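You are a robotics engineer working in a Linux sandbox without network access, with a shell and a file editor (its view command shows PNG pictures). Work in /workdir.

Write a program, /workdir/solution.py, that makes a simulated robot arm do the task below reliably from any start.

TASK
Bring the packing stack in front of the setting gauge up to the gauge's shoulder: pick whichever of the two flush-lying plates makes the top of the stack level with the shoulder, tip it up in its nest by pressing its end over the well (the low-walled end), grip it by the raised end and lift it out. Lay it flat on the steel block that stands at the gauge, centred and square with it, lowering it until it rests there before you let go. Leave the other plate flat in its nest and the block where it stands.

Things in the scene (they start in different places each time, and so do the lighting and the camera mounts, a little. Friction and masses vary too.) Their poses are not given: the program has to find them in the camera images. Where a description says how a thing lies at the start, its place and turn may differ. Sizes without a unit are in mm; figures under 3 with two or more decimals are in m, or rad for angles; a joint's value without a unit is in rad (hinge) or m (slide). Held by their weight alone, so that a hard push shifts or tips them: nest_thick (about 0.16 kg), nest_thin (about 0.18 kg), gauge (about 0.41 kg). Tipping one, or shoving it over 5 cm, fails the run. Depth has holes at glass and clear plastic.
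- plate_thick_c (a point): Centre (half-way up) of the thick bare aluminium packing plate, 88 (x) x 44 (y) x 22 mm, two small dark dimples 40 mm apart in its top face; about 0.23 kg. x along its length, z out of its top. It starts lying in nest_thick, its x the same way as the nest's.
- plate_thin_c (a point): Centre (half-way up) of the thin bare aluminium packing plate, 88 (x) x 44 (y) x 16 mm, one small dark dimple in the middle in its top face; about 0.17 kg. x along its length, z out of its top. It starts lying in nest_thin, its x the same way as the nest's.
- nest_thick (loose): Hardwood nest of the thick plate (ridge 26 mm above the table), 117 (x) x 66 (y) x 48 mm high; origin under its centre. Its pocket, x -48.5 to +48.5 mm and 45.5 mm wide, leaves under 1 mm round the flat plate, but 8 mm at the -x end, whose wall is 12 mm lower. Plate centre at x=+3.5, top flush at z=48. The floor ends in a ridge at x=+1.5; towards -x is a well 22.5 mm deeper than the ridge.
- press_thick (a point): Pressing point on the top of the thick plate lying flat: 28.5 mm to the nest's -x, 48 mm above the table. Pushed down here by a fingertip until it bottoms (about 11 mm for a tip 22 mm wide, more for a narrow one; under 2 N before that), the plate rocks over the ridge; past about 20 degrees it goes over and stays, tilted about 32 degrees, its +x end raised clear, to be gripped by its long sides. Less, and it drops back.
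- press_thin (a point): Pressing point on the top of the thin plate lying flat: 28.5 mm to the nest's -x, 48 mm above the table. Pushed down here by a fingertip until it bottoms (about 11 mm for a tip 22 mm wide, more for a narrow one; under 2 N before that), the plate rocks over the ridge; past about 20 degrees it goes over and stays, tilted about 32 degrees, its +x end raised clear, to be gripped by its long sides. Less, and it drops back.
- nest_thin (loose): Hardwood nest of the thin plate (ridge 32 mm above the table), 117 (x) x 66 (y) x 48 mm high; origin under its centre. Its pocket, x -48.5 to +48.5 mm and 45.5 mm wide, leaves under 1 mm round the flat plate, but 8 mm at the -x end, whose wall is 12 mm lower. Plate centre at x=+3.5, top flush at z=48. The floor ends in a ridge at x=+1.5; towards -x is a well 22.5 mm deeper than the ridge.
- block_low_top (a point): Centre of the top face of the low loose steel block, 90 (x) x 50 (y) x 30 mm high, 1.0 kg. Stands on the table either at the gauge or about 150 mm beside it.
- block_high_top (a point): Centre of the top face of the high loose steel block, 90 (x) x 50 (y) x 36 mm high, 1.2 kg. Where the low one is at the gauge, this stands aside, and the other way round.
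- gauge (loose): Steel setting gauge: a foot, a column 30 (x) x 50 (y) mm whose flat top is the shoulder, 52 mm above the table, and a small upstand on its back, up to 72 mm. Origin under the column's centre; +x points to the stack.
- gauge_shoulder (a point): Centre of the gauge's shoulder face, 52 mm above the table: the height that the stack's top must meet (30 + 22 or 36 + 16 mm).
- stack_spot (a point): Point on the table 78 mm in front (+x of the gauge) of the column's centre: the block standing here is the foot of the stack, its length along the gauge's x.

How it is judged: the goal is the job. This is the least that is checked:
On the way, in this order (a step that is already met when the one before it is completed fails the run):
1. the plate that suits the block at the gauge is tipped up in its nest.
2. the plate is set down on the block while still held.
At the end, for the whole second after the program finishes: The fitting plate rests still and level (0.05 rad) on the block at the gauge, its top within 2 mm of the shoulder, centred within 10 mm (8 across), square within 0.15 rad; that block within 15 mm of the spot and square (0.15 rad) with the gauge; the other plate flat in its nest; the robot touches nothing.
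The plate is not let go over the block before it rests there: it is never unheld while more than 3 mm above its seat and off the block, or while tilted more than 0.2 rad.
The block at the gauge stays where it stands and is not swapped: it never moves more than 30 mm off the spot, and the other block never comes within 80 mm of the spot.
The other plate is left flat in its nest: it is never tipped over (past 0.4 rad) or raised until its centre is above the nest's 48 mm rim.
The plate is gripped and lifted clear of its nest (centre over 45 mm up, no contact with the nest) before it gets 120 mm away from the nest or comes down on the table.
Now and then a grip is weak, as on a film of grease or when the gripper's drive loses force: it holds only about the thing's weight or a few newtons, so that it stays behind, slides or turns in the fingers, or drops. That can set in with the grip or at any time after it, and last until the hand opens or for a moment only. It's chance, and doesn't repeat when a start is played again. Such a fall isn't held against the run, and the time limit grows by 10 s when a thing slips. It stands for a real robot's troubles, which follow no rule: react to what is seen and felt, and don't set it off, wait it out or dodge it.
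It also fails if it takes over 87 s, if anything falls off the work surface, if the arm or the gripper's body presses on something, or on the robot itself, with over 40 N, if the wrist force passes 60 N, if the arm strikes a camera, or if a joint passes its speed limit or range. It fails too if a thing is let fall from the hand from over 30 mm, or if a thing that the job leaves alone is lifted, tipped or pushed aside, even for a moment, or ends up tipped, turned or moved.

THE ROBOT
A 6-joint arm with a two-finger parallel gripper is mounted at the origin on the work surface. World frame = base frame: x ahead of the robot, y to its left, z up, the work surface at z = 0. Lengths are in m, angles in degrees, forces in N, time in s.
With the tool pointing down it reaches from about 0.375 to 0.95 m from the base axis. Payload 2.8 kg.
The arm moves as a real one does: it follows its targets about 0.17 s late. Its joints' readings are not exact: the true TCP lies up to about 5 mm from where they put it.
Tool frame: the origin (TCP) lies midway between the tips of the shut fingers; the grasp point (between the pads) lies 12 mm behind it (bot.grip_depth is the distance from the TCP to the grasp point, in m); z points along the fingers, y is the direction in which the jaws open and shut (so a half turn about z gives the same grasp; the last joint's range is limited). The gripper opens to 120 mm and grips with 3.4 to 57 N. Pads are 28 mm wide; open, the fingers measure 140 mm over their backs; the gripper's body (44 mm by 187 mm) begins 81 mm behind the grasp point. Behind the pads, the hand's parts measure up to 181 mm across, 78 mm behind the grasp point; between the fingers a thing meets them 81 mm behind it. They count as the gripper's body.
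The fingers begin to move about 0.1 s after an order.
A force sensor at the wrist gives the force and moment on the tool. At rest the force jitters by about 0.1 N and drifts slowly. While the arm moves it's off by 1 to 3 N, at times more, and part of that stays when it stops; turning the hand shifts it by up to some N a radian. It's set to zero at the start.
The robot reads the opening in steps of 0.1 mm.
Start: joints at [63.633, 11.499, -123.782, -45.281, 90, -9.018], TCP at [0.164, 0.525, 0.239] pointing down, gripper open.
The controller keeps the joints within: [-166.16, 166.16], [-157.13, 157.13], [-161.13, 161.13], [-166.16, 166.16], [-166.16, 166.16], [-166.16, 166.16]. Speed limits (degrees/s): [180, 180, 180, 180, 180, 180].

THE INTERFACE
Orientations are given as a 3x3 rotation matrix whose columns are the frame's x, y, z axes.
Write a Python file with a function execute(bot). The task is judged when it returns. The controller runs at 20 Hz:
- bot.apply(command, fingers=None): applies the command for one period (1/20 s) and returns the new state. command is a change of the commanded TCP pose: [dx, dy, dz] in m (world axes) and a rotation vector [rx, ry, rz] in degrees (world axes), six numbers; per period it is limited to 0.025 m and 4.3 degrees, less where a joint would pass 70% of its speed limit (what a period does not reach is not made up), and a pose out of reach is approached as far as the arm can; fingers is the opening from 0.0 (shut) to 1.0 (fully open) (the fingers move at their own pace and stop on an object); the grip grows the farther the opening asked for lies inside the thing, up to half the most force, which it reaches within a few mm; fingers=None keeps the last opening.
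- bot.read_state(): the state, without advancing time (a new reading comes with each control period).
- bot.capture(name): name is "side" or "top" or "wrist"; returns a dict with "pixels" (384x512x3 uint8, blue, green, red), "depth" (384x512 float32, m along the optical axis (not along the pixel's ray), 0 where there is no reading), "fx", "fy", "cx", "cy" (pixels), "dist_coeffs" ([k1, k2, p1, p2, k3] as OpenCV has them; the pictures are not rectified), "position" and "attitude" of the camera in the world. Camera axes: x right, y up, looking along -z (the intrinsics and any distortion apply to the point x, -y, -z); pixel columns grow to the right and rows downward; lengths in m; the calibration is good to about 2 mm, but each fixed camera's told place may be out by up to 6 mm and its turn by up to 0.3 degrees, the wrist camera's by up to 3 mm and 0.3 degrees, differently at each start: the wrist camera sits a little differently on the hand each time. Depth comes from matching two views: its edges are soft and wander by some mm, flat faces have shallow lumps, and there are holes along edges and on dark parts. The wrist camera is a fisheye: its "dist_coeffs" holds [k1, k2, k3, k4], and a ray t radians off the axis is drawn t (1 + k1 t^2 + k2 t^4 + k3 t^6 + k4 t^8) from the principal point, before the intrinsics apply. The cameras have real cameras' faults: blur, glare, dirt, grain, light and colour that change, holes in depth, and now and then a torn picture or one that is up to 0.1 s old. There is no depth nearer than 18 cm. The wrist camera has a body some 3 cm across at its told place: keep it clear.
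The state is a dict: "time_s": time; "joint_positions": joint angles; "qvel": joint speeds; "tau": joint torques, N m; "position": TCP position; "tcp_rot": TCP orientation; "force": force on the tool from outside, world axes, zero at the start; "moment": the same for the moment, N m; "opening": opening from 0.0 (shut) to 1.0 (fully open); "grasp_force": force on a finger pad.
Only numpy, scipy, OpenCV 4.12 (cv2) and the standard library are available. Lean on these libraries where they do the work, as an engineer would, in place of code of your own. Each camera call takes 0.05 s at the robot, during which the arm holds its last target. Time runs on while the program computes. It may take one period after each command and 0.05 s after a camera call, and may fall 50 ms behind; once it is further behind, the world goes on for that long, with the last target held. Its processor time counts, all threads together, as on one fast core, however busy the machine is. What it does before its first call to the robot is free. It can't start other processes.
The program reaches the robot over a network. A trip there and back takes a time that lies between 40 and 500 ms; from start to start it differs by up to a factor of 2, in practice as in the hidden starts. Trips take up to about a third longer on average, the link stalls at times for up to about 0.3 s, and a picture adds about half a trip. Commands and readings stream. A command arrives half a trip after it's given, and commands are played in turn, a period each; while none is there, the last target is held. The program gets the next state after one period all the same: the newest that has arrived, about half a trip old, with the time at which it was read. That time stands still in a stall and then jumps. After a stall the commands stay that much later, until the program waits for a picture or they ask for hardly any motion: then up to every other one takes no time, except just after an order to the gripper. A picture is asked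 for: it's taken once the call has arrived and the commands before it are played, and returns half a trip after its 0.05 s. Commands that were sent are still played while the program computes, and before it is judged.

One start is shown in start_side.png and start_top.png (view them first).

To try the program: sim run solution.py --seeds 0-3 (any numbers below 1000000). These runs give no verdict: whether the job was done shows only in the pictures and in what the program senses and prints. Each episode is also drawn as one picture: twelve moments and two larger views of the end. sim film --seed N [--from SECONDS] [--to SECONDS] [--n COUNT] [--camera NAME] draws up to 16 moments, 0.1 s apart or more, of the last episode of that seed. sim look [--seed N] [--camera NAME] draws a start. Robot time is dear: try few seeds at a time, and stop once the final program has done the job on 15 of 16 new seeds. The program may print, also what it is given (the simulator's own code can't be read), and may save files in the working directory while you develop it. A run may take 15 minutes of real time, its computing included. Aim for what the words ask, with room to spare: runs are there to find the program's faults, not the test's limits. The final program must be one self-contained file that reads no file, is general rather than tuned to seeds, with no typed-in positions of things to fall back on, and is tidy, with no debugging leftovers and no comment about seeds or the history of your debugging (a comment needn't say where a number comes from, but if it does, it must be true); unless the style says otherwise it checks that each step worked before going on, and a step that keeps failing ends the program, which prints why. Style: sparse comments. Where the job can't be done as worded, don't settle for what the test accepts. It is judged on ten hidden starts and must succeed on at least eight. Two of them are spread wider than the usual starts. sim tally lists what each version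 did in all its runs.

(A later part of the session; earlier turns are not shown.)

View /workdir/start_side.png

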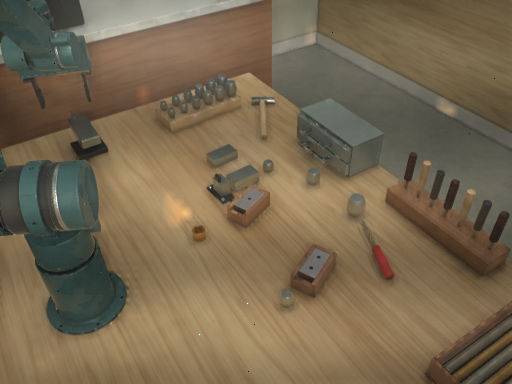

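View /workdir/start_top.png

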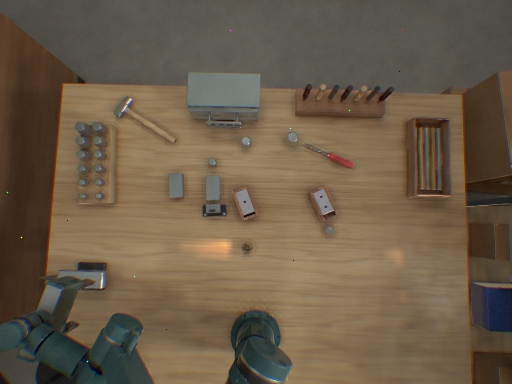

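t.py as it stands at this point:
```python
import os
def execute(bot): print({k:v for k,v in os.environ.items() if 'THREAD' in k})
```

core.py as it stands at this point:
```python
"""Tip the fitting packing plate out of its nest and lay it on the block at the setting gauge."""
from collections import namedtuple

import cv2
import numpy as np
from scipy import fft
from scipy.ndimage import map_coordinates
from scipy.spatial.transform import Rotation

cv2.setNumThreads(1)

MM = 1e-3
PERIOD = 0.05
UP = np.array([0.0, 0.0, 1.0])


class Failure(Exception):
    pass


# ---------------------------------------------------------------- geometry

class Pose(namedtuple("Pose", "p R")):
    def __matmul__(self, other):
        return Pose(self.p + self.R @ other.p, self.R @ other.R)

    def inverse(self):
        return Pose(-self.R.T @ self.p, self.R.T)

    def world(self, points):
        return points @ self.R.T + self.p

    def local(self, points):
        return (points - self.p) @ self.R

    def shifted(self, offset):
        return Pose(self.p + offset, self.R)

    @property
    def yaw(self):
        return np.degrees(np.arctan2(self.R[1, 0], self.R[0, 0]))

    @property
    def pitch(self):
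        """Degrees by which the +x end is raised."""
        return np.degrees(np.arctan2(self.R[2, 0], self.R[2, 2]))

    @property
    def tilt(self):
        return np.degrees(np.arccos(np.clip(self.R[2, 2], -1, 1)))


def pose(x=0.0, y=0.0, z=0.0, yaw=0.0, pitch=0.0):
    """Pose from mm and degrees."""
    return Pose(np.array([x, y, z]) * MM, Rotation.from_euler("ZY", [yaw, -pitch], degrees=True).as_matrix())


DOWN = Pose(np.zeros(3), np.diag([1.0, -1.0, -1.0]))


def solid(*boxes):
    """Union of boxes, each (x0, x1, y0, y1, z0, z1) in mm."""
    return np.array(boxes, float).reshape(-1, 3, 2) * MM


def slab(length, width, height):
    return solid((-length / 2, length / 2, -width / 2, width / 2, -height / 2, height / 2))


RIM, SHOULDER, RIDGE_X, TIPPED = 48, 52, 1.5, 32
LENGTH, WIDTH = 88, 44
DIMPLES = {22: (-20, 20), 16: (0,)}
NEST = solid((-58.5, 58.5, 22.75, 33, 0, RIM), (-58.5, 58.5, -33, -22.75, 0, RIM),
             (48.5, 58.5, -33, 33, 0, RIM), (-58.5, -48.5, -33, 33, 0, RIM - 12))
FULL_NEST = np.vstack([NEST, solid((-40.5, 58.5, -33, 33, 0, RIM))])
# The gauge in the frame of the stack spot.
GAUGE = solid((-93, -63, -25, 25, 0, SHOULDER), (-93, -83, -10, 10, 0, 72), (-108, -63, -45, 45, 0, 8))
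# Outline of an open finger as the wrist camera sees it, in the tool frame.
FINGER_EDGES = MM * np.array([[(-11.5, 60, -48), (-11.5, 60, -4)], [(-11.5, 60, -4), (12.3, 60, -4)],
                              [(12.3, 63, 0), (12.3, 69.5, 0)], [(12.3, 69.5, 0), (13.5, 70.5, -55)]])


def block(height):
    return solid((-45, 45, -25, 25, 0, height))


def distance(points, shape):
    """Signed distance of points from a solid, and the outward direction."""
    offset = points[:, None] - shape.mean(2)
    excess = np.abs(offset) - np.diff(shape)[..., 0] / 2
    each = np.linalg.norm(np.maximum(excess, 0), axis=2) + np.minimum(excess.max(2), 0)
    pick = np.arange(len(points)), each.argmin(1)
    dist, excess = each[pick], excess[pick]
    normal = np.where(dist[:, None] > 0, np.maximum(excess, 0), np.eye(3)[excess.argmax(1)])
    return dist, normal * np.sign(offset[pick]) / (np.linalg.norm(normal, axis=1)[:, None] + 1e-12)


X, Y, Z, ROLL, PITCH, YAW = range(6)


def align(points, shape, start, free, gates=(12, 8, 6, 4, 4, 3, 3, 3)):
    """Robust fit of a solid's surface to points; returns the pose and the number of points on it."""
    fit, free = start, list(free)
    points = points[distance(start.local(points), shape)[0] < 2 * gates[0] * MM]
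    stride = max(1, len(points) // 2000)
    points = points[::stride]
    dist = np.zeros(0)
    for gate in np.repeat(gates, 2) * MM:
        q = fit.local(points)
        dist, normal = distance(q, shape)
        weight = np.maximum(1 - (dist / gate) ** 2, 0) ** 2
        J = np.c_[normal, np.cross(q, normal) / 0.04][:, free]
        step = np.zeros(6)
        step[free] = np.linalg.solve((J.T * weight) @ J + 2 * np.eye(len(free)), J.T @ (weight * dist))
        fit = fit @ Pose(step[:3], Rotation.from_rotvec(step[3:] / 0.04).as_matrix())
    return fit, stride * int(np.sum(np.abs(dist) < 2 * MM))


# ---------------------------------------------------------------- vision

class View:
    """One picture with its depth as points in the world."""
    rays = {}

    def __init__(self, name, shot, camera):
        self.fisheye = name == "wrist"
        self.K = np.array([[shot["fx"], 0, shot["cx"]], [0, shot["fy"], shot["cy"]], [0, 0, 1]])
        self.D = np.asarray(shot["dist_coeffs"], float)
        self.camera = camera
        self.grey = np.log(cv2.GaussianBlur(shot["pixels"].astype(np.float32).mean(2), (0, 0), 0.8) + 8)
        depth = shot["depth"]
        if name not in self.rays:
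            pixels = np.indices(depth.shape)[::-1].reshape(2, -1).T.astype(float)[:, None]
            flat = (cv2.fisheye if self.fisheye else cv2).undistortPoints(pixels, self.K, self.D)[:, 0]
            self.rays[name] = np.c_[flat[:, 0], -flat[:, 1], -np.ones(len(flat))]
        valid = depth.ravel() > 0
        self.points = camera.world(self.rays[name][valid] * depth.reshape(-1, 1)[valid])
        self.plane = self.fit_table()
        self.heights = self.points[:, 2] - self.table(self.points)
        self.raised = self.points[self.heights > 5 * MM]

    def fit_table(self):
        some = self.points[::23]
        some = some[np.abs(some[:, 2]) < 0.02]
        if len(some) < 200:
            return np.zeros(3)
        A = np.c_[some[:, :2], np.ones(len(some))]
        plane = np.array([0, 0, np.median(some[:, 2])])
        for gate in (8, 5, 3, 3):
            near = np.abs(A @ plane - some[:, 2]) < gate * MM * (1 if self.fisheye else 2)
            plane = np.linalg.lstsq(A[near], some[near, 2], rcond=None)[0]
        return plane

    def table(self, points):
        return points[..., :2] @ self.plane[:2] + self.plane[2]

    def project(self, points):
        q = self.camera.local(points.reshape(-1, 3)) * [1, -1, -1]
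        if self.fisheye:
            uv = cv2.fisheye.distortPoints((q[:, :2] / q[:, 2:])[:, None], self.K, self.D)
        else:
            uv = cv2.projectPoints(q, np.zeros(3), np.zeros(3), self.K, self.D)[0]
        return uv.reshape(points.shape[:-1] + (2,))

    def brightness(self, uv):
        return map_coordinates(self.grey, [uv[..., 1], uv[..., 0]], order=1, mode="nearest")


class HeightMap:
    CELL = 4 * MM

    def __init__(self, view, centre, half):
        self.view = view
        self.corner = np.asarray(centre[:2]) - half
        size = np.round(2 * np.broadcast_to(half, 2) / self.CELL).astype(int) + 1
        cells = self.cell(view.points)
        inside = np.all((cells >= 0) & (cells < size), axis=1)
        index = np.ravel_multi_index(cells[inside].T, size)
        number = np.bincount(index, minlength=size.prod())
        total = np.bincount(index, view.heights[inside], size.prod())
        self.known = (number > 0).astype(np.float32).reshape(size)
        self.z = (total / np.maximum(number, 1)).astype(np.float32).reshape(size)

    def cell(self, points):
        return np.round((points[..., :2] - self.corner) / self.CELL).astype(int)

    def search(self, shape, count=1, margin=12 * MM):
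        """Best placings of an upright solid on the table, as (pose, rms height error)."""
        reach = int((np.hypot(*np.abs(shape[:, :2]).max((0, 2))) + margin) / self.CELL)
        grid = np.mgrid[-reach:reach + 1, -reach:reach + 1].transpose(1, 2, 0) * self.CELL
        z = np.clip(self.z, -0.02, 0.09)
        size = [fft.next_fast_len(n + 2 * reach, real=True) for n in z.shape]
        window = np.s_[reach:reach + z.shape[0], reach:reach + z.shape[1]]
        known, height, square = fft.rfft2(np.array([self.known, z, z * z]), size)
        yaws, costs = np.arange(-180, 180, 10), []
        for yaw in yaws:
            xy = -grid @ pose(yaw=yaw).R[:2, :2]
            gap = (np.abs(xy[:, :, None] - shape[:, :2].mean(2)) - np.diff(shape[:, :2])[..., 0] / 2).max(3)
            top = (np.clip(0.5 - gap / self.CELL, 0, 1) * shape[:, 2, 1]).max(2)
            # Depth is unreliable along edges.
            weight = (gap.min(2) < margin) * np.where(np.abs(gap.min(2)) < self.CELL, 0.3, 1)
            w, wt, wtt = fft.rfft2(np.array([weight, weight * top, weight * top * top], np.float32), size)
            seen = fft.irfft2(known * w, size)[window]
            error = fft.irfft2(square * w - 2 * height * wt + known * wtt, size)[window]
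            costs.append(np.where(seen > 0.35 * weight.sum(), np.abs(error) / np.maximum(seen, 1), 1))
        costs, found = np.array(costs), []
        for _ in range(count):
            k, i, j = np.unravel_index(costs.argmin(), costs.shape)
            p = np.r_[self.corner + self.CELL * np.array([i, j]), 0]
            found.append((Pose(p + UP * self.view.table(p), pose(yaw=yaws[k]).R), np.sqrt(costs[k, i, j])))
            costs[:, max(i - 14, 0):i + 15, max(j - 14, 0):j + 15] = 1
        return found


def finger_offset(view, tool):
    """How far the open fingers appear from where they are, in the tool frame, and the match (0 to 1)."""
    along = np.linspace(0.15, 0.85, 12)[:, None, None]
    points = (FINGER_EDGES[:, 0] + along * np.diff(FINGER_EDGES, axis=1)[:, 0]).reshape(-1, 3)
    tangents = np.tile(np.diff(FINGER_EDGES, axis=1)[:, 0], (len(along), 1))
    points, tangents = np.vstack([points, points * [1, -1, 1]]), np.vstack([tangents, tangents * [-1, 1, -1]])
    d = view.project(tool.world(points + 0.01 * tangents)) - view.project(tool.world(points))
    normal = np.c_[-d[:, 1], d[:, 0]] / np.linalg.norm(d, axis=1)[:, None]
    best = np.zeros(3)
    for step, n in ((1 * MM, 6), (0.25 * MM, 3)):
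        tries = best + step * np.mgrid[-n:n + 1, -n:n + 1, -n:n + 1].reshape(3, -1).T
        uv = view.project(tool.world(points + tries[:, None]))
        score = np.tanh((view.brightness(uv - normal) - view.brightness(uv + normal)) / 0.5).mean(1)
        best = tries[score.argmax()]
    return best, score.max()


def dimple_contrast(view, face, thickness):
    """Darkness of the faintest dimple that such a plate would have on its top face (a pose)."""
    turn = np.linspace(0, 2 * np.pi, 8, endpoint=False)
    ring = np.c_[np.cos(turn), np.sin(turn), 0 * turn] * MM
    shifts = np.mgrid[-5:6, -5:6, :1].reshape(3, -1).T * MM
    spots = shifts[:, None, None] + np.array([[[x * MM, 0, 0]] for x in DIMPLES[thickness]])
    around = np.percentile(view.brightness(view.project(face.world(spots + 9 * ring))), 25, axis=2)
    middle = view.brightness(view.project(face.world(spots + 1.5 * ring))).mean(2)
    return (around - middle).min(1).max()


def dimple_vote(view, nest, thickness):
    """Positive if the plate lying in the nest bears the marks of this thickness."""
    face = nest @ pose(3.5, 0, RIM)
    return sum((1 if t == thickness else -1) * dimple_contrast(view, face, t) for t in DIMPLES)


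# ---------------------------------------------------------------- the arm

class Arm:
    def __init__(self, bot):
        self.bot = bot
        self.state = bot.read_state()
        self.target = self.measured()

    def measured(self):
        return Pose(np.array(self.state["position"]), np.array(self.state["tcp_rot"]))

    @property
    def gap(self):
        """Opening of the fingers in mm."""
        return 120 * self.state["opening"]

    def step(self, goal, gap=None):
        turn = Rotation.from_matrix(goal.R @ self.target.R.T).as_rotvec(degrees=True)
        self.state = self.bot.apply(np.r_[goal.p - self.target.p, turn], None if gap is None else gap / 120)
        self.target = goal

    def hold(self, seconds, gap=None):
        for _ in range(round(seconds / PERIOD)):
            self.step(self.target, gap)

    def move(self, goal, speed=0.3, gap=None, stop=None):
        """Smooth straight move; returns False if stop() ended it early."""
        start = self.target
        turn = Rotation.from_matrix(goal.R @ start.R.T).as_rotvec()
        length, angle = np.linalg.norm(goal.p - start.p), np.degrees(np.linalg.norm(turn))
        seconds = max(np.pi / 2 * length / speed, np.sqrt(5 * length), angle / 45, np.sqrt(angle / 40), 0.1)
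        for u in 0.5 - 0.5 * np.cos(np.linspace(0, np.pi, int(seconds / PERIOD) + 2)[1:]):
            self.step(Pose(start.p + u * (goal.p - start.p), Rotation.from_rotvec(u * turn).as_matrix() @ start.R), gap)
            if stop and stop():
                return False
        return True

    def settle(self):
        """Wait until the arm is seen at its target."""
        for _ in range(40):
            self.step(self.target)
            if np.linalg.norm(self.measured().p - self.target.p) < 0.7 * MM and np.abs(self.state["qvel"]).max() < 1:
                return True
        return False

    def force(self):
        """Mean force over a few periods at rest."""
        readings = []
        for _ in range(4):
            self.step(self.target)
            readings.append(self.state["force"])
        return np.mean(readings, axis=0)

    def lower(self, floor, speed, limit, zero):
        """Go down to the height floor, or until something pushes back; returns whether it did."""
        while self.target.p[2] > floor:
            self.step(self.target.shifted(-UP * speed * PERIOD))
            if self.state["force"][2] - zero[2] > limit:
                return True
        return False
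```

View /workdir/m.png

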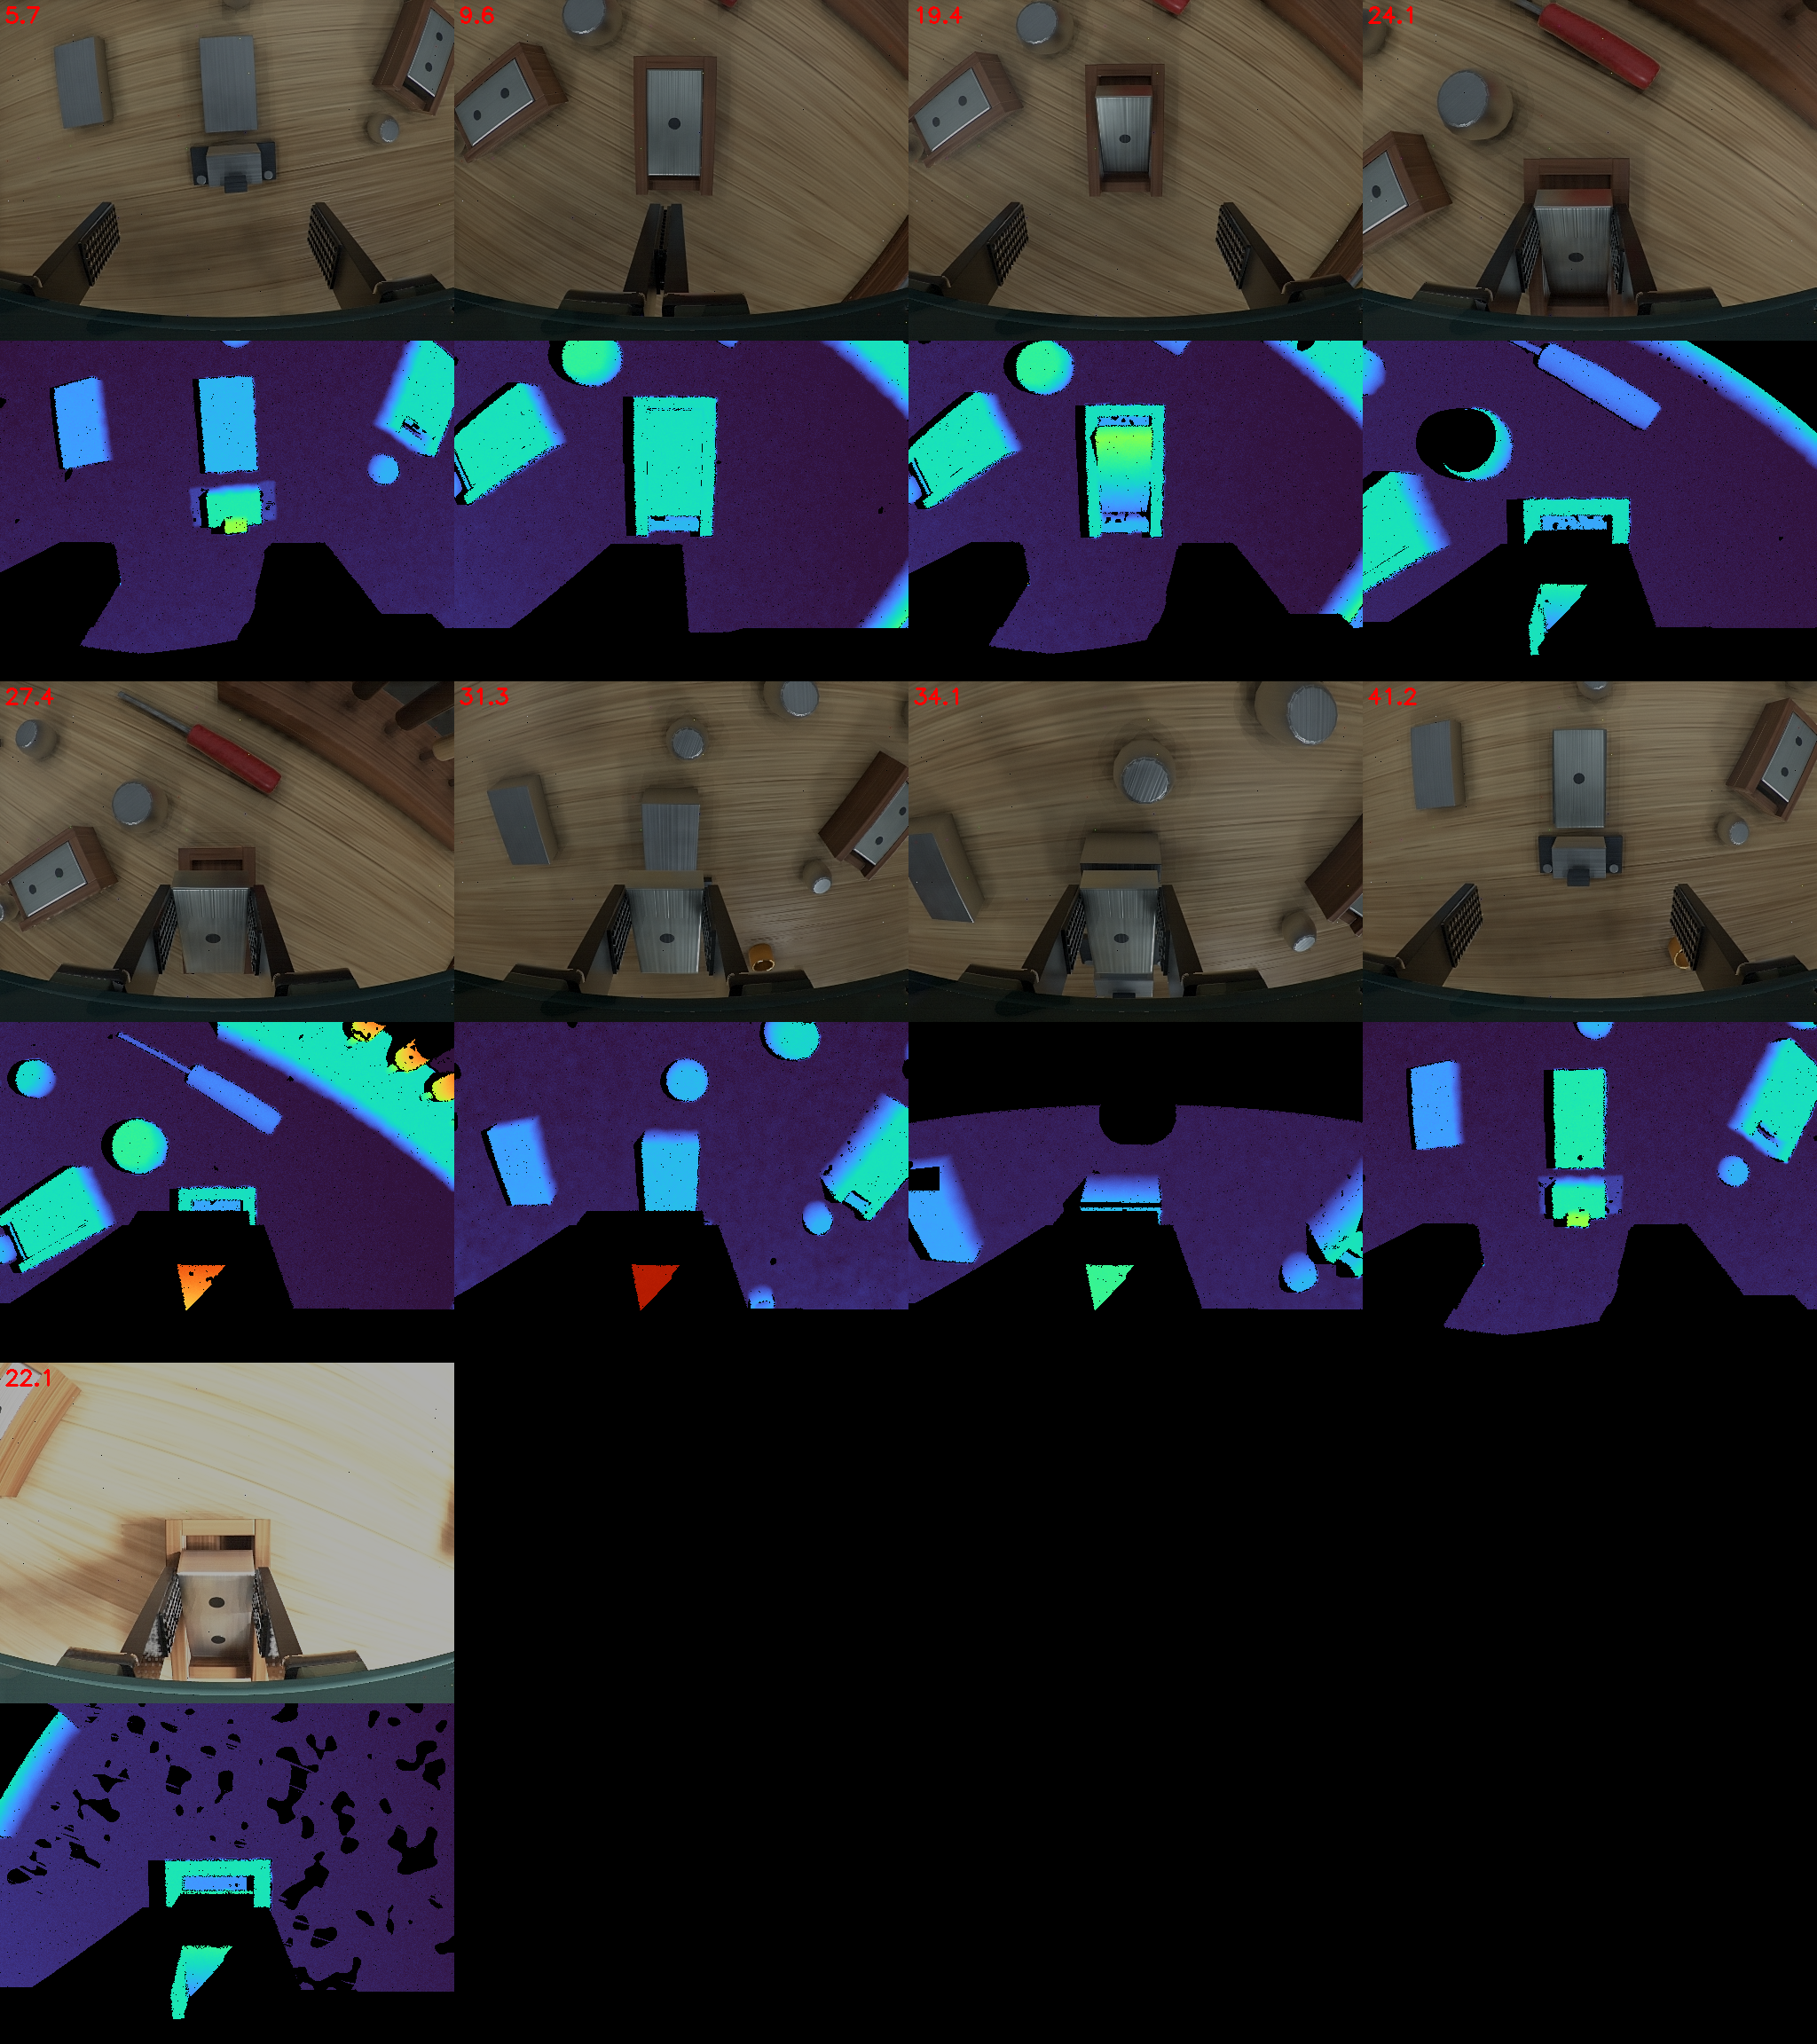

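```bash
cd /workdir; python3 - <<'E'
s=open('core.py').read()
s=s[:s.index("# ---------------------------------------------------------------- the arm")]
s=s.replace("from collections import namedtuple","from collections import Counter, namedtuple\nfrom itertools import permutations, product")
s=s.replace('''class Failure(Exception):
    pass
''','''class Failure(Exception):
    """Ends the program."""


class Setback(Exception):
    """The step is tried again after a fresh look at the plate."""
''')
s=s.replace('''        depth = shot["depth"]
''','''        self.depth = depth = shot["depth"]
''')
s=s.replace('''def block(height):''','''# The hand in the tool frame: fingers at the approach opening, body, camera.
HAND = solid((-14, 14, 28, 42, -93, 0), (-14, 14, -42, -28, -93, 0),
             (-26, 26, -97, 97, -200, -88), (20, 106, -14, 32, -200, -140))


def block(height):''').replace("(13.5, 70.5, -55)]])\n\n\n","(13.5, 70.5, -55)]])\n")
s=s.replace('''def distance(points, shape):''','''def corners(shape):
    return np.array([corner for box in shape for corner in product(*box)])


def distance(points, shape):''')
s=s.replace('''def align(points, shape, start, free, gates=(12, 8, 6, 4, 4, 3, 3, 3)):
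    """Robust fit of a solid's surface to points; returns the pose and the number of points on it."""
    fit, free = start, list(free)
    points = points[distance(start.local(points), shape)[0] < 2 * gates[0] * MM]
    stride = max(1, len(points) // 2000)
    points = points[::stride]
    dist = np.zeros(0)
    for gate in np.repeat(gates, 2) * MM:
''','''def align(points, shape, start, free=range(6)):
    """Robust fit of a solid's surface to points, moving it only along the free axes."""
    fit, free = start, list(free)
    q = start.local(points)
    points = points[np.all((q > shape[..., 0].min(0) - 0.02) & (q < shape[..., 1].max(0) + 0.02), axis=1)]
    points = points[::max(1, len(points) // 1500)]
    for gate in np.repeat((12, 8, 6, 4, 4, 3, 3, 3), 2) * MM:
''').replace("    return fit, stride * int(np.sum(np.abs(dist) < 2 * MM))","    return fit")
s=s.replace('''mode="nearest")
''','''mode="nearest")

    def agreement(self, shape, place):
        """Share of the solid's near faces that the depth confirms, less twice the share it sees through."""
        eye, samples, weights = place.local(self.camera.p), [], []
        for box, axis, side in product(shape, range(3), (0, 1)):
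            spans = [np.arange(low + 3 * MM, high - 2.9 * MM, 2 * MM) for low, high in box]
            spans[axis] = [box[axis, side]]
            face = np.array(np.meshgrid(*spans)).reshape(3, -1).T
            facing = (eye - face)[:, axis] * (2 * side - 1) / np.linalg.norm(eye - face, axis=1)
            keep = (facing > 0.2) & (distance(face, shape)[0] > -0.1 * MM)
            samples.append(face[keep])
            weights.append(facing[keep])
        samples = place.world(np.vstack(samples))
        u, v = np.round(self.project(samples)).astype(int).T
        depth = np.pad(self.depth, 1)[np.clip(v + 1, 0, self.depth.shape[0] + 1),
                                      np.clip(u + 1, 0, self.depth.shape[1] + 1)]
        beyond = depth + self.camera.local(samples)[:, 2]
        votes = (np.abs(beyond) < 3.5 * MM) - 2.0 * (beyond > 6 * MM)
        return np.average(votes, weights=np.concatenate(weights))
''')
s+='''def box_guesses(points, size):
    """Poses of a box one of whose faces is the main plane of the points; the camera is above."""
    some = points[::max(1, len(points) // 500)]
    a, b, c = some[np.random.default_rng(0).integers(len(some), size=(3, 120))]
    normals = np.cross(b - a, c - a)
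    normals /= np.linalg.norm(normals, axis=1)[:, None] + 1e-12
    on_plane = (np.abs(some @ normals.T - np.sum(a * normals, axis=1)) < 1.5 * MM) & normals.any(1)
    face = some[on_plane[:, on_plane.sum(0).argmax()]]
    if len(face) < 20:
        return
    axes = np.linalg.svd(face - face.mean(0), full_matrices=False)[2]
    centre, _, angle = cv2.minAreaRect(((face - face.mean(0)) @ axes[:2].T / MM).astype(np.float32))
    centre = face.mean(0) + np.array(centre) * MM @ axes[:2]
    axes = pose(yaw=angle).R.T @ axes
    for order, side in product(permutations(range(3)), (1, -1)):
        if side * axes[2, 2] > -0.5:
            R = axes[list(order)].T
            yield Pose(centre - side * axes[2] * size[order.index(2)] / 2, R * [1, np.sign(np.linalg.det(R)), 1])


def held_pose(view, tool, expected, thickness):
    """Pose in the hand of a gripped plate that is near its expected pose there, or None."""
    plate = tool @ expected
    q = plate.local(view.points) - [0, 0, thickness / 2 * MM]
    q = q[np.all(np.abs(q - [-10 * MM, 0, 0]) < np.array([42, 18, 24]) * MM, axis=1)]
    if len(q) < 80:
        return None
    slopes = np.tan(np.radians(np.arange(-16, 20, 2)))
    counts = np.array([np.histogram(q[:, 2] - k * q[:, 0], 40, (-0.04, 0.04))[0] for k in slopes])
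    i, j = np.unravel_index(counts.argmax(), counts.shape)
    line = slopes[i], (2 * j - 39) * MM
    for _ in range(4):
        on = np.abs(np.polyval(line, q[:, 0]) - q[:, 2]) < 2 * MM
        if on.sum() < max(80, 0.5 * len(q)) or q[on, 0].std() < 2.5 * MM:
            return None
        line = np.polyfit(q[on, 0], q[on, 2], 1)
    plate = plate @ pose(0, 0, line[1] / MM + thickness / 2, pitch=np.degrees(np.arctan(line[0])))
    plate = plate @ pose(0, 0, -thickness / 2)

    # The gripped end is too near for depth, so its outline is the edge of the gap in the depth.
    slides = np.arange(-20, 20.1, 0.5)
    ends = np.array([[(LENGTH / 2 + s, 0, z) for z in (-thickness / 2, thickness / 2)] for s in slides]) * MM
    uv = view.project(plate.world(ends))
    rows, column = uv[..., 1].min(1), int(uv[..., 0].mean())
    known = (view.depth[:, column - 20:column + 20] > 0).mean(1)
    edge = sum(np.sign(-d) * np.interp(rows + d, np.arange(len(known)), known) for d in np.arange(-4.5, 5)) / 5
    if edge.max() > 0.3:
        plate = plate @ pose(slides[edge.argmax()])
    return tool.inverse() @ plate


def difference(a, b):
    """Distance in mm and angle in degrees between two poses."""
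    return np.linalg.norm(a.p - b.p) / MM, np.degrees(Rotation.from_matrix(a.R.T @ b.R).magnitude())


'''
open('a.py','w').write(s)
E
cat > b.py <<'E'
# ---------------------------------------------------------------- the arm

OPEN, APPROACH, SQUEEZE = 120, 62, 30  # finger openings in mm
FIRM = 24  # pad force of a sound grip
INNER_REACH = 0.385


def outward(p, radius):
    return p * np.r_[[max(1, radius / np.hypot(*p[:2]))] * 2, 1]


class Arm:
    def __init__(self, bot):
        self.bot = bot
        self.state = bot.read_state()
        self.target = self.measured()

    def measured(self):
        return Pose(np.array(self.state["position"]), np.array(self.state["tcp_rot"]))

    def holding(self):
        return abs(OPEN * self.state["opening"] - WIDTH) < 2.5

    def firm(self):
        return self.holding() and self.state["grasp_force"] > FIRM

    def step(self, goal, gap=None):
        turn = Rotation.from_matrix(goal.R @ self.target.R.T).as_rotvec(degrees=True)
        self.state = self.bot.apply(np.r_[goal.p - self.target.p, turn], None if gap is None else gap / OPEN)
        self.target = goal

    def hold(self, seconds, gap=None):
        for _ in range(round(seconds / PERIOD)):
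            self.step(self.target, gap)

    def move(self, goal, speed=0.35, gap=None, stop=None):
        """Smooth straight move; returns False if stop() ended it early."""
        start = self.target
        turn = Rotation.from_matrix(goal.R @ start.R.T).as_rotvec()
        length, angle = np.linalg.norm(goal.p - start.p), np.degrees(np.linalg.norm(turn))
        seconds = max(np.pi / 2 * length / speed, np.sqrt(5 * length), angle / 45, np.sqrt(angle / 50))
        inner = min(INNER_REACH, np.hypot(*start.p[:2]), np.hypot(*goal.p[:2]))
        for u in 0.5 - 0.5 * np.cos(np.linspace(0, np.pi, int(seconds / PERIOD) + 2)[1:]):
            p = outward(start.p + u * (goal.p - start.p), inner)
            self.step(Pose(p, Rotation.from_rotvec(u * turn).as_matrix() @ start.R), gap)
            if stop and stop():
                return False
        return True

    def rise(self, height, **options):
        return self.move(self.target.shifted(UP * max(0, height - self.target.p[2])), **options)

    def settle(self, tolerance=1 * MM):
        """Wait until the arm is seen at rest at its target; returns the force there."""
        for _ in range(40):
            self.step(self.target)
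            if np.linalg.norm(self.measured().p - self.target.p) < tolerance and np.abs(self.state["qvel"]).max() < 1:
                break
        forces = []
        for _ in range(3):
            self.step(self.target)
            forces.append(self.state["force"])
        return np.mean(forces, axis=0)

    def follow(self, path, zero, limit):
        """Play poses until the hand is pushed up; then take back what was sent beyond that point."""
        for goal in path:
            self.step(goal)
            if self.state["force"][2] - zero[2] > limit:
                self.step(self.target.shifted(UP * max(0, self.measured().p[2] - 0.2 * MM - self.target.p[2])))
                return True
        return False

    def lower(self, floor, speed, zero, limit):
        drops = np.arange(0, self.target.p[2] - floor, speed * PERIOD) + speed * PERIOD
        return self.follow([self.target.shifted(-UP * drop) for drop in drops], zero, limit)

    def fingers(self, gap):
        """Set the opening and wait until the fingers are seen there or pressing on something."""
        closing = gap < OPEN * self.state["opening"]
        for _ in range(40):
            self.step(self.target, gap)
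            if abs(OPEN * self.state["opening"] - gap) < 2 or closing and self.state["grasp_force"] > FIRM:
                break


# ---------------------------------------------------------------- the job

LEAN = 18  # of the hand against the plate: camera and fingertips stay clear at both the nest and the block
CARRY = 0.14  # a plate that swings down in the fingers still clears the nests
TRIES = 4


class Job:
    def __init__(self, bot):
        self.bot, self.arm = bot, Arm(bot)
        self.troubles = Counter()
        self.presses = 0
        self.set_down = False

    def note(self, trouble):
        print(f"{self.arm.state['time_s']:.1f} s: {trouble}")
        self.troubles[trouble] += 1
        if self.troubles[trouble] >= TRIES:
            raise Failure(f"{trouble} ({TRIES} times)")

    def run(self):
        self.survey()
        self.measure_stack()
        view = self.choose_nest()
        while True:
            try:
                if self.advance(view):
                    return
            except Setback as setback:
                self.note(str(setback))
            view = self.look_for_plate()

    def advance(self, view):
        """Take the next step for the plate as it now lies; returns True when the job is done."""
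        if self.set_down and self.is_seated(view):
            return True
        self.set_down = False
        plate = self.plate_in_nest(view)
        if plate is not None and plate.tilt < 10:
            self.press()
        elif plate is not None:
            self.deliver(self.take_from_nest(plate))
        else:
            self.recover(view)
        return False

    # ------------------------------------------------------------ looking

    def look(self):
        self.arm.hold(0.35)
        shot = self.bot.capture("wrist")
        self.arm.state = self.bot.read_state()
        self.tool = Pose(np.array(shot["position"]), np.array(shot["attitude"])) @ self.told_mount.inverse()
        if np.linalg.norm(self.tool.p - self.arm.target.p) > 10 * MM:
            self.arm.settle()
            self.arm.target = self.arm.measured()
        return View("wrist", shot, self.tool @ self.mount)

    def go_over(self, place, back, height, gap=OPEN):
        """Bring the upright hand to where its camera sees the place."""
        goal = place @ pose(-back, 0, height) @ DOWN
        if self.arm.target.p[2] < 0.11:
            self.arm.rise(0.11)
        self.arm.move(Pose(outward(goal.p, INNER_REACH), goal.R), gap=gap)

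    def survey(self):
        while True:
            shot = self.bot.capture("top")
            self.top = View("top", shot, Pose(np.array(shot["position"]), np.array(shot["attitude"])))
            bench = HeightMap(self.top, (0.58, 0), np.array([0.3, 0.56]))
            stack, nests = bench.search(np.vstack([GAUGE, block(33)])), bench.search(FULL_NEST, 2)
            if max(error for _, error in stack + nests) < 13.5 * MM:
                self.stack, self.nests = stack[0][0], [nest for nest, _ in nests]
                return
            self.note("gauge and nests not found from above")

    def calibrate(self):
        """Find how the wrist camera sits on the hand from its view of the open fingers."""
        self.arm.settle(10 * MM)
        while True:
            shot = self.bot.capture("wrist")
            self.arm.state = self.bot.read_state()
            self.arm.target = tool = self.arm.measured()
            camera = Pose(np.array(shot["position"]), np.array(shot["attitude"]))
            offset, match = finger_offset(View("wrist", shot, camera), tool)
            if match > 0.35:
                self.told_mount = tool.inverse() @ camera
                self.mount = self.told_mount.shifted(-offset)
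                return View("wrist", shot, tool @ self.mount)
            self.note("fingers not seen")
            self.arm.move(tool.shifted(UP * 0.02))
            self.arm.settle()

    def measure_stack(self):
        rough = self.stack
        self.go_over(rough, 85, 150)
        view = self.calibrate()
        while True:
            stack = HeightMap(view, rough.p, 0.13).search(np.vstack([GAUGE, block(33)]))[0][0]
            top = view.heights[np.all(np.abs(stack.local(view.points)[:, :2]) < [0.03, 0.015], axis=1)]
            if len(top) > 100:
                measured = np.median(top) / MM
                self.thickness = min(DIMPLES, key=lambda t: abs(measured + t - SHOULDER))
                height = SHOULDER - self.thickness
                stack = align(view.raised, np.vstack([GAUGE[:1], block(height)]), stack, (X, Y, Z, YAW))
                stack = align(view.raised, block(height), stack, (X, Y, Z))
                if abs(measured - height) < 2 and view.agreement(block(height), stack) > 0.2:
                    break
            self.note("block at the gauge not measured")
            self.arm.move(self.arm.target @ pose(15, 15, 10))
            view = self.look()
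        print(f"block {measured:.1f} mm high: taking the {self.thickness} mm plate")
        self.stack, self.seat = stack, stack @ pose(0, 0, height + self.thickness / 2)
        self.shape = slab(LENGTH, WIDTH, self.thickness)
        self.bench = HeightMap(self.top, (0.58, 0), np.array([0.42, 0.72]))
        self.bench.corner = self.bench.corner + (stack.p - rough.p)[:2]
        self.before = cv2.dilate(cv2.medianBlur(self.bench.z, 3), np.ones((5, 5)))

    def choose_nest(self):
        self.nests.sort(key=lambda nest: -dimple_vote(self.top, nest, self.thickness))
        while True:
            self.go_over(self.nests[0], 45 + 10 * self.troubles.total(), 135)
            view = self.look()
            nest = HeightMap(view, self.nests[0].p, 0.1).search(FULL_NEST)[0][0]
            nest = align(view.raised, FULL_NEST, nest, (X, Y, Z, YAW))
            vote = dimple_vote(view, nest, self.thickness)
            if vote > 0.08 and view.agreement(FULL_NEST, nest) > 0.2:
                self.nest = self.last_seen = nest
                return view
            self.note("fitting plate not recognised in this nest")
            if vote < 0:
                self.nests.reverse()

    def look_for_plate(self):
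        if np.linalg.norm((self.last_seen.p - self.nest.p)[:2]) < 0.05:
            self.go_over(self.nest, 45, 140)
        elif self.set_down:
            self.go_over(self.stack, 60, 140)
        else:
            self.go_over(self.upright(self.last_seen.p), 55, 190)
        return self.look()

    def upright(self, p, yaw=None):
        """Frame on the table under a point."""
        return Pose(np.r_[p[:2], self.stack.p[2]], pose(yaw=self.stack.yaw if yaw is None else yaw).R)

    def plate_in_nest(self, view):
        """The plate's pose if it lies flat or tipped up in its nest."""
        nest = align(view.raised[np.abs(self.nest.local(view.raised)[:, 1]) > 0.021], NEST, self.nest, (Y, Z, YAW))
        nest = align(view.raised, NEST, nest, (X,))
        if view.agreement(NEST[:2], nest) < 0.15:
            return None
        self.nest = nest
        pocket = view.raised[np.all(np.abs(nest.local(view.raised)[:, :2]) < [0.046, 0.018], axis=1)]
        for pitch in (TIPPED, 0):
            guess = self.rocked(pitch) @ pose(2, 0, self.thickness / 2)
            plate = align(pocket, self.shape, guess, (X, Z, PITCH) if pitch else (Z,))
            shift, turn = difference(plate, guess)
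            if shift < 8 and turn < 7 and view.agreement(self.shape, plate) > 0.2:
                return plate
        return None

    def rocked(self, pitch):
        """Frame on the nest's ridge that rocks with the plate."""
        return self.nest @ pose(RIDGE_X, 0, RIM - self.thickness, pitch=pitch)

    def is_seated(self, view):
        above = view.points[self.seat.local(view.points)[:, 2] > -(self.thickness / 2 - 4) * MM]
        plate = align(above[self.seat.local(above)[:, 0] > -0.058], self.shape, self.seat)
        error = self.seat.inverse() @ plate
        print(f"plate off its seat by {np.round(error.p / MM, 1)} mm, turned {error.yaw:.1f}, tilted {error.tilt:.1f}")
        if (view.agreement(self.shape, plate) > 0.2 and np.all(np.abs(error.p) < np.array([6, 5, 2]) * MM)
                and abs(error.yaw) < 5 and error.tilt < 2.5):
            return True
        self.note("plate not seated on the block")
        return False

    def find_loose(self, view):
        """Pose of the plate wherever it has come down, from what is new on the bench."""
        cells = np.clip(self.bench.cell(view.points), 0, np.array(self.before.shape) - 1)
        new = (view.heights > self.before[tuple(cells.T)] + 7 * MM) & (view.heights < 0.14)
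        new[new] = distance(self.nest.local(view.points[new]), NEST)[0] > 3 * MM
        points, cells = view.points[new], tuple(cells[new].T)
        filled = np.zeros(self.before.shape, int)
        np.add.at(filled, cells, 1)
        labels = cv2.connectedComponents((filled > 2).astype(np.uint8))[1][cells]
        best, best_score = None, 0.9
        for label, number in Counter(labels[labels > 0].tolist()).most_common(2):
            if number < 200:
                break
            heap = points[labels == label][::max(1, number // 600)]
            for guess in box_guesses(heap, np.diff(self.shape).ravel()):
                plate = align(heap, self.shape, guess)
                ends = plate.world(corners(self.shape))
                if (ends[:, 2] - view.table(ends)).min() > -5 * MM:
                    explained = np.mean(np.abs(distance(plate.local(heap), self.shape)[0]) < 2.5 * MM)
                    score = view.agreement(self.shape, plate) + explained
                    if score > best_score:
                        best, best_score = plate, score
        return None if best is None else align(view.raised, self.shape, best)

    def check_hold(self, expected):
        """The plate's pose in the hand, or None if it has swung too far to be measured."""
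        for _ in range(2):
            view = self.look()
            self.require_hold()
            held = held_pose(view, self.tool, expected, self.thickness)
            if held is not None:
                return held
        return None

    def require_hold(self):
        self.last_seen = self.arm.measured()
        if not self.arm.holding():
            raise Setback("plate slipped out of the fingers")

    # ------------------------------------------------------------ handling

    def press(self):
        """Rock the plate over the ridge, the fingertip's edge moving with the plate so as not to drag the nest."""
        if self.presses:
            self.note("plate lies flat in its nest again")
        half_tip, arm = 11, self.arm
        edge = np.array([-27 + half_tip - RIDGE_X, 0, self.thickness]) * MM
        hand = self.nest @ pose(-half_tip) @ DOWN
        path = [hand.shifted(self.rocked(pitch).world(edge) - self.nest.p)
                for pitch in np.arange(1, 29 + 2 * self.presses)]
        self.presses += 1
        self.last_seen = self.nest
        arm.move(path[0].shifted(UP * 4 * MM), gap=0)
        zero = arm.settle()
        arm.follow([path[0].shifted(UP * z * MM) for z in np.arange(3.5, 0, -0.5)] + path, zero, 6)
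        arm.hold(0.2)

    def grip(self, hand):
        arm = self.arm
        self.last_seen = hand
        arm.move(hand.shifted(UP * max(0.04, min(arm.target.p[2] - hand.p[2], 0.06))), gap=APPROACH)
        arm.move(hand.shifted(UP * 4 * MM), 0.1)
        zero = arm.settle()
        if arm.state["force"][2] > 12 or arm.lower(hand.p[2], 0.008, zero, 3):
            raise Setback("fingers met something beside the plate")
        for _ in range(2):
            arm.hold(0.15)
            arm.fingers(SQUEEZE)
            arm.hold(0.15)
            if arm.firm():
                return arm.target
            arm.fingers(APPROACH)
        raise Setback("no firm grip")

    def try_lift(self, hand, plate):
        """Raise the gripped plate a little and check that it comes along; returns its pose in the hand."""
        expected = hand.inverse() @ plate
        self.arm.move(hand.shifted(UP * 12 * MM), 0.05)
        held = self.check_hold(expected)
        if held is None or difference(held, expected)[1] > 5 or not self.arm.firm():
            self.arm.lower(hand.p[2], 0.008, self.arm.settle(), 4)
            self.arm.fingers(APPROACH)
            raise Setback("grip too weak to lift the plate")
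        return held

    def take_from_nest(self, plate):
        # The pads close on the part of the plate's sides that stands above the rim.
        along = (self.nest.inverse() @ plate).p[0] / MM + 21
        hand = self.grip(self.nest @ pose(along, 0, RIM + 5, pitch=plate.pitch - LEAN) @ DOWN)
        held = self.try_lift(hand, plate)
        self.carry(self.arm.target.shifted(self.nest.R[:, 0] * 8 * MM + UP * (CARRY - self.arm.target.p[2])), 0.15)
        return held

    def carry(self, goal, speed=0.3):
        self.arm.move(goal, speed, stop=lambda: not self.arm.holding())
        self.require_hold()

    def deliver(self, held):
        """Lay the held plate on the block, or on the table for a new grip if it has swung in the fingers."""
        arm = self.arm
        hand = self.seat @ held.inverse()
        self.carry(hand.shifted(UP * (CARRY - hand.p[2])))
        for _ in range(3):
            before, held = held, self.check_hold(held)
            if held is None or not self.can_place(held):
                self.note("plate swung in the fingers")
                return self.lay_on_table(before)
            hand = self.seat @ held.inverse()
            if arm.target.p[2] < hand.p[2] + 0.02 and difference(held, before)[1] < 3:
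                break
            firm, zero = arm.firm(), arm.state["force"][2]
            arm.move(hand.shifted(UP * 8 * MM), 0.1,
                     stop=lambda: firm and not arm.firm() or arm.state["force"][2] - zero > 6)
        if arm.target.p[2] > hand.p[2] + 0.02:
            self.note("grip keeps slipping")
            return self.lay_on_table(held)

        arm.move(hand.shifted(UP * (arm.target.p[2] - hand.p[2])))
        zero = arm.settle()
        touched = arm.lower(hand.p[2] + 2.5 * MM, 0.008, zero, 8) or arm.lower(hand.p[2] - 4 * MM, 0.003, zero, 2)
        before, held = held, self.check_hold(held)
        if held is not None:
            error = self.seat.inverse() @ self.tool @ held
            if error.tilt < 4 and error.p[2] < (3 if touched else 1) * MM:
                arm.fingers(APPROACH)
                self.set_down = True
                return
        self.note("plate does not rest flat on the block")
        self.lay_on_table(before)

    def can_place(self, held):
        hand = self.seat @ held.inverse()
        lowest = self.seat.local(hand.world(np.array([[12, 0, 0], [-12, 0, 0]]) * MM))[:, 2].min()
        return (abs((hand @ DOWN).pitch) < 36 and lowest > (0.5 - self.thickness / 2) * MM
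                and self.obstructions(hand, self.top.points[self.top.heights > 0.08], HAND[2:]) == 0)

    @staticmethod
    def obstructions(hand, points, parts):
        q = hand.local(points[np.linalg.norm(points - hand.p, axis=1) < 0.24])
        return int(np.sum(np.all((q[:, None] > parts[..., 0]) & (q[:, None] < parts[..., 1]), axis=2)))

    def free_spot(self):
        """Nearest place on the table with room for the plate and the hand."""
        cell = self.bench.CELL
        taken = (np.abs(self.before - 2 * MM) > 9 * MM) | (cv2.dilate(self.bench.known, np.ones((5, 5))) == 0)
        xy = self.bench.corner + cell * np.indices(taken.shape).transpose(1, 2, 0)
        taken |= np.linalg.norm(xy - self.nest.p[:2], axis=2) < 0.08
        blocked = cv2.dilate(taken.astype(np.uint8), np.ones((int(0.21 / cell), int(0.11 / cell))))
        blocked |= cv2.dilate((self.before > 0.08).astype(np.uint8), np.ones((int(0.44 / cell), int(0.24 / cell))))
        radius = np.linalg.norm(xy, axis=2)
        spots = xy[(blocked == 0) & (radius > 0.46) & (radius < 0.78) & (xy[..., 0] > 0.25)]
        if not len(spots):
            raise Failure("no room on the table to put the plate down")
        return self.upright(spots[np.linalg.norm(spots - self.arm.target.p[:2], axis=1).argmin()], 0)

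    def lay_on_table(self, held):
        """Trail the hanging end over the table so that the plate pivots flat, and let go."""
        arm, spot = self.arm, self.free_spot()
        hang = np.linalg.norm(held.world(np.array([-LENGTH / 2, 0, 0]) * MM)) / MM + 15
        path = [spot @ pose(-35 + 95 * np.sin(a), 0, 15 + (hang - 15) * np.cos(a), pitch=-LEAN) @ DOWN
                for a in np.pi / 2 * np.linspace(0, 1, 60) ** 0.8]
        self.carry(arm.target.shifted(UP * (CARRY - arm.target.p[2])))
        self.carry(path[0].shifted(UP * (CARRY - path[0].p[2])))
        self.carry(path[0])
        zero = arm.settle()
        self.require_hold()
        while arm.follow(path, zero, 15):
            self.note("plate jams against the table")
            index = np.argmin([abs(step.p[2] - arm.target.p[2]) for step in path])
            path = [step.shifted(arm.target.p - path[index].p) for step in path[max(0, index - 15):]]
        arm.hold(0.2)
        arm.fingers(APPROACH)
        self.last_seen = spot @ pose(35)

    def recover(self, view):
        plate = self.find_loose(view)
        if plate is None:
            self.note("plate not found")
            ahead = (0, 0.1, -0.1)[self.troubles["plate not found"] - 1]
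            self.go_over(self.upright(self.last_seen.p + [ahead, 0, 0]), 60, 280)
            plate = self.find_loose(self.look())
            if plate is not None:
                self.last_seen = plate
            return
        self.last_seen = plate
        if plate.local(view.camera.p)[2] < 0:
            plate = plate @ DOWN
        marks = dimple_contrast(view, plate @ pose(0, 0, self.thickness / 2), self.thickness)
        print("LOOSE", plate.p, plate.R[2], marks)
        hand, plate = self.plan_grip(view, plate)
        hand = self.grip(hand)
        held = hand.inverse() @ plate
        if self.can_place(held):
            held = self.try_lift(hand, plate)
            self.carry(self.arm.target.shifted(UP * (CARRY - self.arm.target.p[2])), 0.15)
            self.deliver(held)
        else:
            self.lay_on_table(held)

    def plan_grip(self, view, plate):
        """Hand pose across the plate's width that clears everything around it, and the plate's pose to match."""
        near = view.raised[np.linalg.norm(view.raised - plate.p, axis=1) < 0.2][::3]
        around = np.vstack([near[distance(plate.local(near), self.shape)[0] > 5 * MM],
                            self.top.points[self.top.heights > 0.08]])
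        bearing = np.degrees(np.arctan2(plate.p[1], plate.p[0]))
        options = []
        for turn, along, lean, depth in product((0, 180), (0, 12, -12, 24, -24, 32), (LEAN, 30, 55, 80), (7.5, 11)):
            turned = plate @ pose(yaw=turn)
            hand = turned @ pose(along, 0, depth - self.thickness / 2, pitch=-lean) @ DOWN
            level = hand @ DOWN
            swing = abs((level.yaw - bearing + 180) % 360 - 180)
            tips = hand.world(corners(HAND[:2]))
            if level.tilt < 40 and swing < 125 and (tips[:, 2] - view.table(tips)).min() > 1.5 * MM:
                cost = abs(along) / 30 + (lean - LEAN) / 20 + swing / 120 + level.tilt / 60
                options.append((cost + abs(self.thickness - depth - 10) / 10, hand, turned))
        for _, hand, turned in sorted(options, key=lambda option: option[0]):
            if sum(self.obstructions(hand.shifted(UP * z), around, HAND) for z in (0, 0.02)) < 6:
                return hand, turned
        raise Setback("no room to grip the plate where it lies")


def execute(bot):
    try:
        Job(bot).run()
        print("done: the stack is level with the shoulder")
    except Failure as failure:
        print(f"stopped: {failure}")
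E
cat > t.py <<'E'
import pickle,time
exec(open('a.py').read()+open('b.py').read())
np.set_printoptions(precision=4,suppress=True)
for f,t in (('d/r_218124124.pk',16),('d/r_218146845.pk',22)):
    caps,log=pickle.load(open(f,'rb'))
    cam=lambda c:Pose(c['position'],c['attitude'])
    n,c,s=caps[1];tool=Pose(s['position'],s['tcp_rot']);told=tool.inverse()@cam(c)
    off,_=finger_offset(View(n,c,cam(c)),tool);mount=told.shifted(-off)
    def V(i): 
        tl=cam(caps[i][1])@told.inverse();return View('wrist',caps[i][1],tl@mount),tl
    j=Job.__new__(Job);j.thickness=t;j.shape=slab(88,44,t)
    v,tl=V(2);nest=HeightMap(v,tl.world(np.array([.05,0,0])),.1).search(FULL_NEST)[0][0];j.nest=align(v.raised,FULL_NEST,nest,(X,Y,Z,YAW))
    print(j.nest.p,j.nest.yaw,v.agreement(FULL_NEST,j.nest))
    for i in (2,3):
        v,tl=V(i);t0=time.process_time();p=j.plate_in_nest(v);print(time.process_time()-t0,j.nest.p,j.nest.yaw,(j.nest.inverse()@p).p,p.pitch,v.agreement(NEST[:2],j.nest),v.agreement(j.shape,p))
    v,tl=V(4);exp=tl.inverse()@p
    for i in (4,5,6,7):
        v,tl=V(i)
        for e in (exp,exp@pose(25)@pose(pitch=-8)@pose(-20)):
            h=held_pose(v,tl,e,t)
            print(i,None if h is None else ((exp.inverse()@h).p*1e3,(exp.inverse()@h).pitch))
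E
python3 t.py
```

```text
[ 0.5837  0.1519 -0.0144] 173.2961915429332 0.03795511987534699
Traceback (most recent call last):
  File "/workdir/t.py", line 15, in <module>
    v,tl=V(i);t0=time.process_time();p=j.plate_in_nest(v);print(time.process_time()-t0,j.nest.p,j.nest.yaw,(j.nest.inverse()@p).p,p.pitch,v.agreement(NEST[:2],j.nest),v.agreement(j.shape,p))
                                                                                                            ~~~~~~~~~~~~~~~~^~
  File "<string>", line 30, in __matmul__
AttributeError: 'NoneType' object has no attribute 'p'
```

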